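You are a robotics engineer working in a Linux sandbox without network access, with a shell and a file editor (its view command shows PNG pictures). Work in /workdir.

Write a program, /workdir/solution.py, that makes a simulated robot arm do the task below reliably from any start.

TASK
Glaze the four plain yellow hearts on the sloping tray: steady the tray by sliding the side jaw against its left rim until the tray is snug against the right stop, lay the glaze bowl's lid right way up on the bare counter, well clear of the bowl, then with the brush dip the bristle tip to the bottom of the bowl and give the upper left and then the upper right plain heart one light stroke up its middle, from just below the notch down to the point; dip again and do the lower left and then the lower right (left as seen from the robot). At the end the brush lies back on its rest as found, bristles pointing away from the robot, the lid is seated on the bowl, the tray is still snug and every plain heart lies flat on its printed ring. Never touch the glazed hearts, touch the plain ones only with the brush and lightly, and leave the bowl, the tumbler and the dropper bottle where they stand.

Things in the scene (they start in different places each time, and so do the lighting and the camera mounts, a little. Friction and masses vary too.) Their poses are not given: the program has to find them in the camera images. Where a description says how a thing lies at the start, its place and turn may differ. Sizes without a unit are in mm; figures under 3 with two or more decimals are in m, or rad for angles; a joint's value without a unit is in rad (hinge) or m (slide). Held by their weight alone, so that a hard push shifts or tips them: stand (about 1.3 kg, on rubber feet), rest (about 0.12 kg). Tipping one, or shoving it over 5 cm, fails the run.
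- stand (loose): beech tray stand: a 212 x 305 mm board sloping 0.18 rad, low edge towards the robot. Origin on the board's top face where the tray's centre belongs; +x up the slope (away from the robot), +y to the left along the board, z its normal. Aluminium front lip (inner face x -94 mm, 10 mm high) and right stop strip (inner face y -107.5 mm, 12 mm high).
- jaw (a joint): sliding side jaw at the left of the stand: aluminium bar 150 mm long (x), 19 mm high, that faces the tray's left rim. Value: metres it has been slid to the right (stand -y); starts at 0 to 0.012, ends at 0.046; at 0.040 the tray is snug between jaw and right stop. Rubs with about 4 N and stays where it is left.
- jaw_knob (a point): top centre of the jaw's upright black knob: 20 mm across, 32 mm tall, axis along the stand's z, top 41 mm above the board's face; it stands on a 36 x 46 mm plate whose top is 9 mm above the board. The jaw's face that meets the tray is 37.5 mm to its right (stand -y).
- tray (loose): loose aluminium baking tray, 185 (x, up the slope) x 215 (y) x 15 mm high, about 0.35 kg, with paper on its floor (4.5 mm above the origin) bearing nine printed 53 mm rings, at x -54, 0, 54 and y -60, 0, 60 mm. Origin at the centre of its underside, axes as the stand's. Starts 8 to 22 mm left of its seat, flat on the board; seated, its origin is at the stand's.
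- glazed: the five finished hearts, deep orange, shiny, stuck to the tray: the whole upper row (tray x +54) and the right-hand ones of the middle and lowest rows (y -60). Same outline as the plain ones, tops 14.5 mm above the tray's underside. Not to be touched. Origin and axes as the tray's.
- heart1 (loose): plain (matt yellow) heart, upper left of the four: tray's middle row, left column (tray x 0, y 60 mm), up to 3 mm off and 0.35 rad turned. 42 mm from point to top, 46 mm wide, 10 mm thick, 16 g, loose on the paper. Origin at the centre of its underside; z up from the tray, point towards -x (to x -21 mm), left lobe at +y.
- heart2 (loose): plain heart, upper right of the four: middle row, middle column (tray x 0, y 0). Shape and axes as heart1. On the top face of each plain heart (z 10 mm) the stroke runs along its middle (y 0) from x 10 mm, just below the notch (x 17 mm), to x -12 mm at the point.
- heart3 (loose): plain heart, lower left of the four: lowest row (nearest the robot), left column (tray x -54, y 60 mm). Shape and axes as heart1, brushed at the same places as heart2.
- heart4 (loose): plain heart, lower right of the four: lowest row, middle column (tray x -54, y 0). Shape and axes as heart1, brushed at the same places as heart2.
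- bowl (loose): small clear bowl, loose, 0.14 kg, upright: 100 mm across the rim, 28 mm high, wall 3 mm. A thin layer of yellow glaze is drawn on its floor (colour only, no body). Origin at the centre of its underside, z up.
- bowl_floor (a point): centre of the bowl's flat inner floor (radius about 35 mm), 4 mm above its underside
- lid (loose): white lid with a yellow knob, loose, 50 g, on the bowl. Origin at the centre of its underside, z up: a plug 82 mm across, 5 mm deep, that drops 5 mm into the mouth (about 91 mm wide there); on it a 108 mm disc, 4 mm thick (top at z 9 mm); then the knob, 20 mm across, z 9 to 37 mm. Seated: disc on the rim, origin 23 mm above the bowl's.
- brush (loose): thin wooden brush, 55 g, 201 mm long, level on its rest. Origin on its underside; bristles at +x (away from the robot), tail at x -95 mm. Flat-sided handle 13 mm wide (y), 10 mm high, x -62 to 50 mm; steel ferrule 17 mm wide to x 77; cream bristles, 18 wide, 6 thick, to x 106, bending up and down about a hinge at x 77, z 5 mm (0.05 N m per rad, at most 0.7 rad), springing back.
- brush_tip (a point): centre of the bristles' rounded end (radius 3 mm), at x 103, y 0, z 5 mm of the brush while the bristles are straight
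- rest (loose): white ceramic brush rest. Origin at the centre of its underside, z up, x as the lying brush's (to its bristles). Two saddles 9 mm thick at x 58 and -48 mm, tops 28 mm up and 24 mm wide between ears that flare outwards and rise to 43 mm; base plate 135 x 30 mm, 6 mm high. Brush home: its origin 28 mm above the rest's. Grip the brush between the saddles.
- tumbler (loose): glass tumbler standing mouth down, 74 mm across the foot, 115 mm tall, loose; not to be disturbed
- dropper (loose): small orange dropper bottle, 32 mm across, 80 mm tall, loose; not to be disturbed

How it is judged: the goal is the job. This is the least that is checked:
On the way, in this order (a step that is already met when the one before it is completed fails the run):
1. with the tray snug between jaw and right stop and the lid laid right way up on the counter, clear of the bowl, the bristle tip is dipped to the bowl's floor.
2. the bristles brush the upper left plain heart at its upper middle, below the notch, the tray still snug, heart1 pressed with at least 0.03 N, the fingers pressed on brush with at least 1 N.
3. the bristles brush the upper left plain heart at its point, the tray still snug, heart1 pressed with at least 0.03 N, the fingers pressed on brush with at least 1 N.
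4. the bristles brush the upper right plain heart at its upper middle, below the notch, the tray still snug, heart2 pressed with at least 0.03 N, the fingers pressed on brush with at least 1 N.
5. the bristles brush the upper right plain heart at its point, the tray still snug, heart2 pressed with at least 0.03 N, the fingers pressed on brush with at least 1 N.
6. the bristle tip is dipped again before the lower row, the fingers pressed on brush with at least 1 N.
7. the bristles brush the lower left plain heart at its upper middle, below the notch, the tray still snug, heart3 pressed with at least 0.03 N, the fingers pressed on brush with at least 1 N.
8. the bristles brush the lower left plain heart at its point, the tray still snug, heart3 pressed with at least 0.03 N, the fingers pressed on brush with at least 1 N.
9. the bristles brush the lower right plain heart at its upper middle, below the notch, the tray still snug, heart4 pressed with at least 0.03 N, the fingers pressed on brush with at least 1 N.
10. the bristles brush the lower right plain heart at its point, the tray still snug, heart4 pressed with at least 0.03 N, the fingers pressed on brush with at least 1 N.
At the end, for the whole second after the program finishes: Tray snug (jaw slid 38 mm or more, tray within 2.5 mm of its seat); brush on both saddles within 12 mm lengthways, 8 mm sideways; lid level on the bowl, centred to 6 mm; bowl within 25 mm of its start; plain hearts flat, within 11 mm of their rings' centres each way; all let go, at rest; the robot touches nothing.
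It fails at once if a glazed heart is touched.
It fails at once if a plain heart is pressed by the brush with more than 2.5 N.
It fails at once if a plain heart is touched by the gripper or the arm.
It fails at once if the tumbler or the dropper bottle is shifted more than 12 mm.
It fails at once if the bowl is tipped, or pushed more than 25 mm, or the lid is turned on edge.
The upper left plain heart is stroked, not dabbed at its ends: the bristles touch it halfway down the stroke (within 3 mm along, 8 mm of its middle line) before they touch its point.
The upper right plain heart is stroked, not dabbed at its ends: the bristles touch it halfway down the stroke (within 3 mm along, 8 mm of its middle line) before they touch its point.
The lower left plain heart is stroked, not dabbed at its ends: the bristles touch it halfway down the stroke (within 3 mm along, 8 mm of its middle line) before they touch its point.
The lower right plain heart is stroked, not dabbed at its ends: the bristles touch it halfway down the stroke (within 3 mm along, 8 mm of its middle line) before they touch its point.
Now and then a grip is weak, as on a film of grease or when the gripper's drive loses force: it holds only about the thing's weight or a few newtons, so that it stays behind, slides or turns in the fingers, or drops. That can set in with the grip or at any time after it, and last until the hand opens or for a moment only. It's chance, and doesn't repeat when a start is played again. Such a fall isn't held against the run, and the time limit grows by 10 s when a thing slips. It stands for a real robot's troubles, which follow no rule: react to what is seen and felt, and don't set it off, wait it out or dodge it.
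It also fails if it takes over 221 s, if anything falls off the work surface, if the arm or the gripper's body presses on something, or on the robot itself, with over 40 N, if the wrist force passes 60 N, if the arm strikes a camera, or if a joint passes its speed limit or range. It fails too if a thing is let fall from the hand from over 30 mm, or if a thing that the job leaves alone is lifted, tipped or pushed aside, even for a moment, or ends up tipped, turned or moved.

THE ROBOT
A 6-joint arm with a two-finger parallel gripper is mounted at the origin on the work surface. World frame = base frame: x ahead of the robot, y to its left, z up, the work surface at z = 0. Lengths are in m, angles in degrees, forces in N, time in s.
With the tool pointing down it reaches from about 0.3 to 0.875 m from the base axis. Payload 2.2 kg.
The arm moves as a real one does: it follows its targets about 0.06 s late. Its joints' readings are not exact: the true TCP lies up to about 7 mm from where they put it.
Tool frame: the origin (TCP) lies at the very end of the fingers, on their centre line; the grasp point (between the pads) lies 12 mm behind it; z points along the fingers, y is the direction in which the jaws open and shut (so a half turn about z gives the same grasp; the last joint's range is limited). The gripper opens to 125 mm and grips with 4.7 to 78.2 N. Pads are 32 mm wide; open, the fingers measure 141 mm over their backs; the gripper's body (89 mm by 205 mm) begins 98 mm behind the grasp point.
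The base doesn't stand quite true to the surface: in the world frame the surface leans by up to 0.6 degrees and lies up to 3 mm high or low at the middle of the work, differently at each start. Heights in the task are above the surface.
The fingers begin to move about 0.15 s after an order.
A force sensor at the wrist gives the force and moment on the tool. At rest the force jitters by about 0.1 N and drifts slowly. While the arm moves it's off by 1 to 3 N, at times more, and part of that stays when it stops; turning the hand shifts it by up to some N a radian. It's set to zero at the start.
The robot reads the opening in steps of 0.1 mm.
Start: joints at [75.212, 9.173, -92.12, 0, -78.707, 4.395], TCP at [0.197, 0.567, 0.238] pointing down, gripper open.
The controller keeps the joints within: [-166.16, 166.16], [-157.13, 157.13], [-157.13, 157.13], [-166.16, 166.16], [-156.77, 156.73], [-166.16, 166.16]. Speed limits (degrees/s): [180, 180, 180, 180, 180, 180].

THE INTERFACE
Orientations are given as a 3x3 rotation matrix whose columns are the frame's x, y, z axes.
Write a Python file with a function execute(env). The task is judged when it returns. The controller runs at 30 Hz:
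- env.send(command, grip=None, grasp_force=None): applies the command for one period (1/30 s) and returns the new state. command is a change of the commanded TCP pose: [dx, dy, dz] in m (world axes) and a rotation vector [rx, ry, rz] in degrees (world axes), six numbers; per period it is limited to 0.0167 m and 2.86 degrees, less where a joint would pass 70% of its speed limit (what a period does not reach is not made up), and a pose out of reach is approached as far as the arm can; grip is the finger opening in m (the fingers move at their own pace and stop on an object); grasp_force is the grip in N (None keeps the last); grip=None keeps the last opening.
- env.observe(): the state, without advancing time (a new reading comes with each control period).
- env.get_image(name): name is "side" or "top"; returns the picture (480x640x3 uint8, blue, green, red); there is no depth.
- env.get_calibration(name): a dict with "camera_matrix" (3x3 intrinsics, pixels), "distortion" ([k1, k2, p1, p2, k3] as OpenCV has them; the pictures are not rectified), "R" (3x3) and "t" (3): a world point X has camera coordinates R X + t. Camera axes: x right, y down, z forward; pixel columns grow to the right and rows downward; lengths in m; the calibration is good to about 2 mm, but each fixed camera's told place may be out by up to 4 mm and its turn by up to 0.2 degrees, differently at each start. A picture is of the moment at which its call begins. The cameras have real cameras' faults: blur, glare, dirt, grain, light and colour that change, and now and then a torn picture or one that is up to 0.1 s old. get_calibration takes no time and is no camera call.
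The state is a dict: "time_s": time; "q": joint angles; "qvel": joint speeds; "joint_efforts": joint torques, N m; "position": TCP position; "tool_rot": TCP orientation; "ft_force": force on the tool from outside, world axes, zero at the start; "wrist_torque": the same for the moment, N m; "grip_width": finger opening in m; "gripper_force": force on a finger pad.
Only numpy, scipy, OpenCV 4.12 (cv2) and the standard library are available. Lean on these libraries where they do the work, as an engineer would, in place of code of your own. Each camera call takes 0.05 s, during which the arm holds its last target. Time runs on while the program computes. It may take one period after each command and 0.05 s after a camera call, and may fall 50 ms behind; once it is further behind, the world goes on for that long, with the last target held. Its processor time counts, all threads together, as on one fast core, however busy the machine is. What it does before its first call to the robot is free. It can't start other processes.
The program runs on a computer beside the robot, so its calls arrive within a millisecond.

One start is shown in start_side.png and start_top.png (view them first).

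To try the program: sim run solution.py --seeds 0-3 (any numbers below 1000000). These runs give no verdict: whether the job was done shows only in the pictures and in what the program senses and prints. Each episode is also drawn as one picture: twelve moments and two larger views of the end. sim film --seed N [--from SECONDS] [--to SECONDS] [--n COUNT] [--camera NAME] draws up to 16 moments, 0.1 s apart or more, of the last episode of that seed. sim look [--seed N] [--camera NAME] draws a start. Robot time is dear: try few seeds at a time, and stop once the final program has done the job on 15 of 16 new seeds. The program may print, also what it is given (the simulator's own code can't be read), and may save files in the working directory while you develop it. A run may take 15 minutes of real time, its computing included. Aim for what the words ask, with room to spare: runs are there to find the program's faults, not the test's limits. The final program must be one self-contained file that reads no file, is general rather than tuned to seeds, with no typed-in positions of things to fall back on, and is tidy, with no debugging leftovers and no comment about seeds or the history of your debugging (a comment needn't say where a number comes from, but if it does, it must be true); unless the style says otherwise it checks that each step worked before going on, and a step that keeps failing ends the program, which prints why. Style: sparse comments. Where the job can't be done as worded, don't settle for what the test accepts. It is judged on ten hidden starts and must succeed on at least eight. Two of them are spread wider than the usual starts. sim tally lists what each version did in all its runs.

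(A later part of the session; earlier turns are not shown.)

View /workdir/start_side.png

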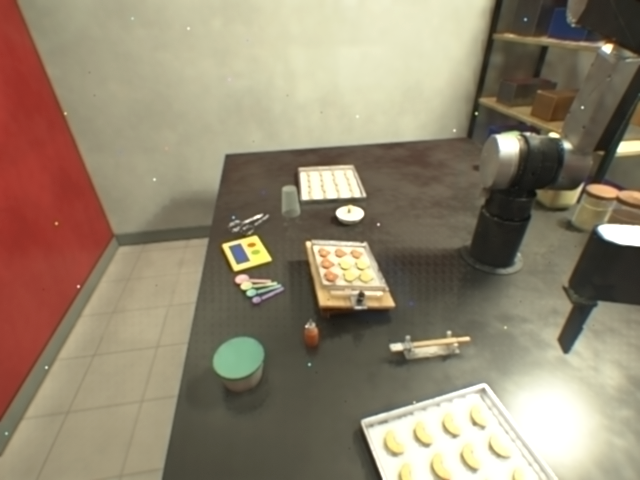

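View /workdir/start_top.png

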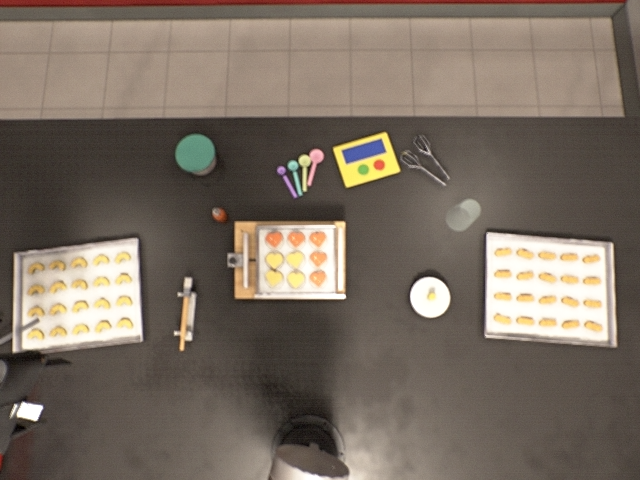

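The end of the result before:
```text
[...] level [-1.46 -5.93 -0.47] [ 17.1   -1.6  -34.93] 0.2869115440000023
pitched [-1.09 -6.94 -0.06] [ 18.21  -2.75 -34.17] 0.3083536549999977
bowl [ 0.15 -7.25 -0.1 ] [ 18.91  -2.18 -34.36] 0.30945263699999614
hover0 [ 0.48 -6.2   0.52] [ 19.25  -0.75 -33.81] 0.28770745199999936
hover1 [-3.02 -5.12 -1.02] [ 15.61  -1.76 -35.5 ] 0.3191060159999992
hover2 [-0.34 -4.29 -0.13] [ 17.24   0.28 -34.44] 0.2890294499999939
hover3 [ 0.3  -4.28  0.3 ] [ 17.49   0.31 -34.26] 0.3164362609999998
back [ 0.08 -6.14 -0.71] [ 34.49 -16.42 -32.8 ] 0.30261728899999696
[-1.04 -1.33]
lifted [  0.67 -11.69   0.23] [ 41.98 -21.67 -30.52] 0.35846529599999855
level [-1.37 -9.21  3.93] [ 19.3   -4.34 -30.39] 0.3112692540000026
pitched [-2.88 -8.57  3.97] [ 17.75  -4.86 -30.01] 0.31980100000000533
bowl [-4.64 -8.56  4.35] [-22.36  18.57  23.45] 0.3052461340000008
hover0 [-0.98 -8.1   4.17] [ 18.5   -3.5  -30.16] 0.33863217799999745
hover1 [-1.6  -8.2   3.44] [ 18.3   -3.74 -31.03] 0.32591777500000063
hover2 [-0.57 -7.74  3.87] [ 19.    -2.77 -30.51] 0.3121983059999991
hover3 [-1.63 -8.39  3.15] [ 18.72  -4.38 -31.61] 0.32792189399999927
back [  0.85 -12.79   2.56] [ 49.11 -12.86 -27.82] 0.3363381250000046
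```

```bash
cd /workdir; python3 - <<'E'
s=open('part2.py').read()
a=s.index("def align_side");b=s.index("def find_lid")
s=s[:a]+'''def side_shift(side, parts, **options):
    """How far right and down the side camera sees a model from where the top camera puts it."""
    return fit([side], lambda *shift: placed(pose(*(shift @ side.R[:2])), parts), (0, 0), (1, 1), rounds=4, **options)


'''+s[b:]
s=s.replace('''def about_grip(''','''def wood_evidence(top, brush):
    return brush_evidence(top, np.dstack([cv2.blur(warmth(top.image), (3, 3))] * 3), brush[None])[0] ** 2


def about_grip(''')
open('part2.py','w').write(s)
s=open('part3.py').read()
s=s.replace("< 0.02","< 0.002").replace("> 0.02","> 0.002")
open('part3.py','w').write(s)
s=open('part4.py').read()
s=s.replace('''        align_side(self.side, self.tray, self.hearts)
''','''        inside = [("", apply(self.tray, prism(rect(-80, 80, -86, 88), HEART_TOP)))]
        self.side.t[0] += side_shift(self.side, placed(self.tray, tray_model(self.hearts)),
                                     focus=lambda *_: inside, margin=1, by_warmth=True)[0]
''').replace('''        clear = (Plan.distance(self.bowl) > 165)''','''        self.wood = wood_evidence(self.top, self.home)
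        landmarks = resting_model(*self.rest), placed(pose(*self.lid, LID_SEAT), LID)
        self.side.t[:2] += np.mean([side_shift(self.side, parts) for parts in landmarks], 0)
        clear = (Plan.distance(self.bowl) > 165)''')
a=s.index("    def see_brush_home");b=s.index("    def take_brush")
s=s[:a]+'''    def see_stray_brush(self):
        """Look for the brush: its pose, or None if it lies properly on its rest."""
        self.look()
        yaw = self.rest[2]

        def model(x, y, *shift):
            return placed(pose(x, y, 0, yaw), REST) + placed(lying(x, y, *shift), BRUSH)

        def lying(x, y, along, across, turn):
            return pose(x, y, BRUSH_HOME, yaw) @ pose(along, across, 0, turn)

        seen = fit([self.top], model, (*self.rest[:2], 0, 0, 0), (1, 1, 1, 1, 0.01), rounds=4)
        if wood_evidence(self.top, lying(*seen)) < 0.4 * self.wood:
            return find_fallen_brush(self.top, self.side, self.home)
        if (np.abs(seen[2:]) > (8, 6.5, 0.1)).any():
            return lying(*seen)
        self.brush_is_home = True
        return None

    def bring_brush_home(self):
        """Get the brush on to its rest from wherever it is, in the hand or fallen."""
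        for _ in range(3):
            if self.hold is not None:
                self.put_brush_down()
            stray = None if self.brush_is_home else self.see_stray_brush()
            if stray is None:
                return
            print(f"fetching the brush from {stray[:3, 3].round()}")
            self.at("bowl" if norm(stray[:2, 3] - self.bowl) < 150 else "stand")
            self.pick_brush(stray, 0.0, 3.3, 15)
            self.arm.shift(30 * UP, speed=80.0)
        raise Failed("the brush will not stay on its rest")

'''+s[b:]
s=s.replace('''        self.bring_brush_home()
        self.see_brush_home()
''','''        self.bring_brush_home()
        if self.see_stray_brush() is not None:
            self.brush_is_home = False
            raise Failed("the brush does not lie on its rest")
''').replace("self.hold = self.first_hold = ","self.hold = ")
s=s.replace('''        if abs(here - there) > 130:
''','''        if max(abs(here), abs(there)) < 125:
            height = goal[2, 3]
        elif abs(here - there) > 100:
''').replace("self.carry(above(28), min(above(28)[2, 3], self.CLEAR) if abs(local(face, arm.target)[1]) < 110 else self.CLEAR)","self.carry(above(28))").replace("def carry(self, goal, height=CLEAR):","def carry(self, goal):").replace('''        via = []
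        here''','''        via, height = [], self.CLEAR
        here''').replace('''        if max(abs(here), abs(there)) < 125:
            height = goal[2, 3]''','''        if max(abs(here), abs(there)) < 125 and norm(local(goal, arm.target)) < 150 and goal[2, 3] > 110:
            height = goal[2, 3]''')
open('part4.py','w').write(s)
s=open('dev.py').read()
s=s.replace("getattr(j,'shift',None),","")
s=s.replace("def execute(env):","""def _ws(r,top,b):
    l=_sys._getframe(2).f_locals
    if 'seen' in l: print(_T(),'seen',l['seen']-np.r_[_G['j'].rest[:2],0,0,0],'wood %.2f'%(r/_G['j'].wood))
_spy(None,'wood_evidence',_ws)
def execute(env):""")
open('dev.py','w').write(s)
E
cat > go.sh <<'E'
cd /workdir; cat part1.py part2.py part3.py part4.py > solution.py; cat solution.py $2 dev.py > x.py; sim run x.py --seeds $1 > log; python3 ren.py log; cat log >> alllogs; grep -v -e '^ *$' -e 'data/r_' -e 'printed:' -e drawn log
E
time bash go.sh 0-3
```

```text
seed 0: ran (90.78 s, 2.2 s of it while the program computed)
  peaks (forces smoothed over 0.04 s; joint_speed as a share of its limit): {'wrist_N': 24.42, 'joint_speed': 0.75}
    0.0 stand [471.35  31.87  -0.19  15.2    6.31] lid [ 561.79 -310.5 ] rest [386.12 296.72  -0.  ] place [ 396. -309.]
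    18.9 stopped True
    26.1 stand [471.12  32.6   -0.2   -1.73  39.99] off [ 7.03 -0.52 -0.51] hearts [ 2.27  1.06  0.31 -3.96  0.87  0.22 -0.5  -1.27 -0.35 -3.35  1.47  0.06]
    46.2 lid [ 396.71 -308.11] bowl [ 561.79 -310.5 ] off [ 5.4  -3.47  2.95]
    55.6 picked [7.06 4.76 0.27] (np.float64(0.44), 12, 12)
    61.6 s, dipping: the brush has moved in the fingers
    64.4 s, dipping: the hand ran into something
    80.6 picked [7.07 6.19 0.1 ] (np.float64(0.44), 12, 12)
    86.6 s, dipping: the brush has moved in the fingers
    89.4 s, dipping: the hand ran into something
    stopped: dipping keeps failing
    56.5:[ 0.6  4.9 -0.3] 61.6:[-20.5  23.5  55.3] 62.5:[-25.2   5.1   0.4] 64.4:[ 56.9  -2.9 -54.2] 69.3:[ 0.7  1.3 -1.3] 81.5:[ 1.7  6.9 -0.1] 86.6:[-9.9 18.4 60.4] 87.5:[-16.1   6.4   1.5]
    q3 min -157 q6 -66 89
seed 1: ran (93.24 s, 2.46 s of it while the program computed)
  peaks (forces smoothed over 0.04 s; joint_speed as a share of its limit): {'wrist_N': 26.68, 'joint_speed': 0.72}
    0.0 stand [591.77 117.     0.18  20.08   3.77] lid [ 618.84 -317.35] rest [367.02 377.44  -0.33] place [ 453. -318.]
    19.6 stopped True
    26.9 stand [591.85 116.22   0.18   1.57  39.37] off [0.54 4.45 4.01] hearts [-4.33 -0.06 -0.07  0.14 -1.75 -0.27 -1.65 -2.56  0.14 -2.7   0.16  0.34]
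    46.8 lid [ 454.06 -317.55] bowl [ 618.84 -317.35] off [-0.78  1.87  4.88]
    56.5 picked [2.01 8.81 3.34] (np.float64(0.44), 12, 12)
    62.5 s, dipping: the brush has moved in the fingers
    65.4 s, dipping: the hand ran into something
    82.4 picked [ 3.28 12.56  3.4 ] (np.float64(0.44), 12, 12)
    89.0 s, dipping: the brush has moved in the fingers
    91.9 s, dipping: the hand ran into something
    stopped: dipping keeps failing
    57.4:[ 2.7  0.6 -0.6] 62.5:[  5.4 -14.8  56.9] 63.4:[-58.3   5.9   8.5] 65.4:[ 41.1   2.5 -63.1] 70.5:[ 2.5 -0.2 -2. ] 83.3:[ 1.4  5.1 -0.7] 89.0:[ 42.1 -13.8  33.6] 89.8:[-44.9 -22.4  37.5]
    q3 min -157 q6 -44 111
seed 2: ran (105.88 s, 2.28 s of it while the program computed)
  peaks (forces smoothed over 0.04 s; joint_speed as a share of its limit): {'wrist_N': 25.37, 'joint_speed': 0.4}
    0.0 stand [581.55 -80.95  -0.16   7.21   8.85] lid [ 449.02 -324.67] rest [424.97 260.58   0.02] place [ 282. -324.]
    19.0 stopped True
    25.9 stand [580.86 -81.43  -0.17  -2.38  40.4 ] off [ 8.79 -5.03  3.5 ] hearts [-1.66  2.07 -0.05 -1.14  1.54  0.33 -1.25  1.25 -0.15 -3.01  4.22 -0.11]
    46.3 lid [ 282.59 -323.4 ] bowl [ 449.02 -324.67] off [ 8.9  -4.87  6.41]
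    56.2 picked [8.63 2.66 3.58] (np.float64(0.44), 12, 12)
    56.6 s, dipping: it slid out of the fingers
    59.0 seen [ 0.1  -0.37 -2.55 -0.3  -0.02] wood 0.95
    67.8 picked [8.6  4.02 3.66] (np.float64(0.44), 12, 12)
    73.6 s, dipping: the brush has moved in the fingers
    91.2 picked [8.62 2.73 3.6 ] (np.float64(0.44), 12, 12)
    98.9 bend 9.3 surface err 19.2 68.7:[-0.7  6.1 -0.3] 73.6:[-1.4 -9.1  0.3] 74.4:[-1.6 -0.  -0. ] 78.7:[ 1.5  9.1 -0.5] 80.0:[ 0.3 -0.4 -0.1] 92.1:[ 1.3  4.8 -0.3] 97.4:[ 1.2 -7.8  0.3]
    100.0 s, dipping: the brush was stopped above the bowl's floor
    103.2 bend 6.8 surface err 16.6 100.0:[-0.4 -4.4  0.3] 101.6:[ 0.2 -1.8  0.1]
    104.2 s, dipping: the brush was stopped above the bowl's floor
    stopped: dipping keeps failing
    104.2:[-0.5 -1.5  0.4]
    q3 min -143 q6 -25 79
seed 3: stopped at 231.01 s: out of time (231.01 s, 4.57 s of it while the program computed)
  peaks (forces smoothed over 0.04 s; joint_speed as a share of its limit): {'wrist_N': 25.51, 'joint_speed': 0.4}
    0.0 stand [558.59 -16.89   0.04  13.25   4.07] lid [ 458.77 -355.5 ] rest [449.02 406.36  -0.13] place [ 291. -357.]
    20.0 stopped True
    27.3 stand [558.31 -17.76   0.03  -0.39  40.58] off [ 4.37 -5.77  5.67] hearts [-5.56 -0.92 -0.06 -2.63  1.25 -0.09 -1.47  1.06 -0.35  1.11 -0.76  0.31]
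    47.8 lid [ 291.82 -356.67] bowl [ 458.77 -355.5 ] off [ 3.38 -7.04  8.18]
    57.5 picked [ 5.03 -0.7   7.21] (np.float64(0.44), 12, 12)
    63.6 s, dipping: the brush has moved in the fingers
    81.3 picked [5.5  2.86 7.39] (np.float64(0.44), 12, 12)
    90.8 bend 5.7 surface err 3.7 58.4:[ 0.9 -2.6 -2.2] 63.6:[-2.3 -1.   3.5] 64.5:[-0.1 -0.6  0.4] 69.1:[ 2.9 -1.3 -1.9] 82.2:[ 2.2  1.9 -1.5] 87.4:[-3.1 -2.4  1. ]
    97.5 bend 6.9 surface err 16.8 91.8:[-2.  -1.8  1. ] 96.0:[-0.7  0.9 -0.3]
          drag 0.003 Fn -0.03
    100.6 s, stroking heart 1: the bristles were not felt on the heart
    103.6 bend 6.1 surface err 15.7 100.6:[-1.2  0.   0.2] 102.0:[ 0.8  0.1 -0.2]
          drag 0.000 Fn 0.04
    106.7 s, stroking heart 1: the bristles were not felt on the heart
    110.6 bend 5.1 surface err 4.2 106.7:[-0.6 -0.3 -0.1] 107.7:[ 0.2  0.3 -0.2]
          drag 0.009 Fn 0.33
    113.7 s, stroking heart 1: the bristles were not felt on the heart
    117.8 bend 5.1 surface err 3.0 113.7:[ 0.6 -0.8  0.5] 114.6:[-0.3  0.3 -0.2]
          drag 0.029 Fn 0.35
    125.4 bend 5.1 surface err 2.3 120.8:[ 2.1 -0.6  0.7] 122.2:[-0.8  0.2 -0.5]
          drag 0.008 Fn 0.30
    128.4 s, stroking heart 2: the bristles were not felt on the heart
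    132.7 bend 5.1 surface err 3.0 128.4:[-0.1  0.2 -0.3] 129.5:[-0.5 -0.4 -0. ]
          drag 0.007 Fn 0.36
    135.7 s, stroking heart 2: the bristles were not felt on the heart
    140.0 bend 5.1 surface err 2.6 135.7:[-1.1  0.2 -0.3] 136.7:[ 0.4 -0.4  0.2]
          drag 0.020 Fn 0.43
    149.1 bend 10.1 surface err 19.7 143.0:[-0.7 -0.1 -0.3] 147.3:[ 1.3 -0.5  0.8]
    150.1 s, dipping: the brush was stopped above the bowl's floor
    153.7 bend 10.1 surface err 18.8 150.1:[-0.4 -0.9  0.6] 151.8:[-0.3  0.4 -0.2]
    154.7 s, dipping: the brush was stopped above the bowl's floor
    160.0 bend 6.0 surface err 2.3 154.7:[ 0.3 -0.5  0.4] 156.4:[-0.4  0.3 -0.3]
    166.8 bend 6.9 surface err 16.3 161.0:[0.1 0.  0.2] 165.3:[0.7 0.5 0.1]
          drag -0.003 Fn 0.17
    169.9 s, stroking heart 3: the bristles were not felt on the heart
    174.7 bend 5.1 surface err 1.4 169.9:[ 1.  -0.3 -0. ] 171.3:[-0.2  0.2 -0. ]
          drag 0.015 Fn 0.42
    180.8 bend 7.2 surface err 16.6 177.7:[-0.3 -0.2 -0. ] 179.3:[-0.   4.1  0.2]
          drag -0.010 Fn -0.06
    184.1 s, stroking heart 4: the bristles were not felt on the heart
    188.3 bend 5.1 surface err 3.0 184.1:[ 0.  -1.1 -1.2] 185.1:[-0.5  1.9  0.4]
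    191.4 s, stroking heart 4: the brush has moved in the fingers
    201.6 seen [-0.29 -0.56 16.42 -6.67 -0.05] wood 0.00
    fetching the brush from [251. 343.  -2.]
    210.6 picked [ 2.4  -4.28  4.87] (0.0, 3.3, 15)
    226.0 picked [5.55 3.27 7.25] (np.float64(0.44), 12, 12)
    191.4:[27.2  1.5  2.5] 192.2:[-1.1 -1.5 -1.7] 214.3:[-2.2  3.6 -1.3] 226.9:[ 0.1  3.1 -1.9]
    q3 min -143 q6 -18 95
4 run
Traceback (most recent call last):
  File "/workdir/ren.py", line 5, in <module>
    if a and m: os.rename(m[0],f'/workdir/data/run{a[1]}.pkl')
                ~~~~~~~~~^^^^^^^^^^^^^^^^^^^^^^^^^^^^^^^^^^^^^
FileNotFoundError: [Errno 2] No such file or directory: '/workdir/data/r_1799216826246.pkl' -> '/workdir/data/run3.pkl'

real	4m40.235s
user	0m0.050s
sys	0m0.032s
```

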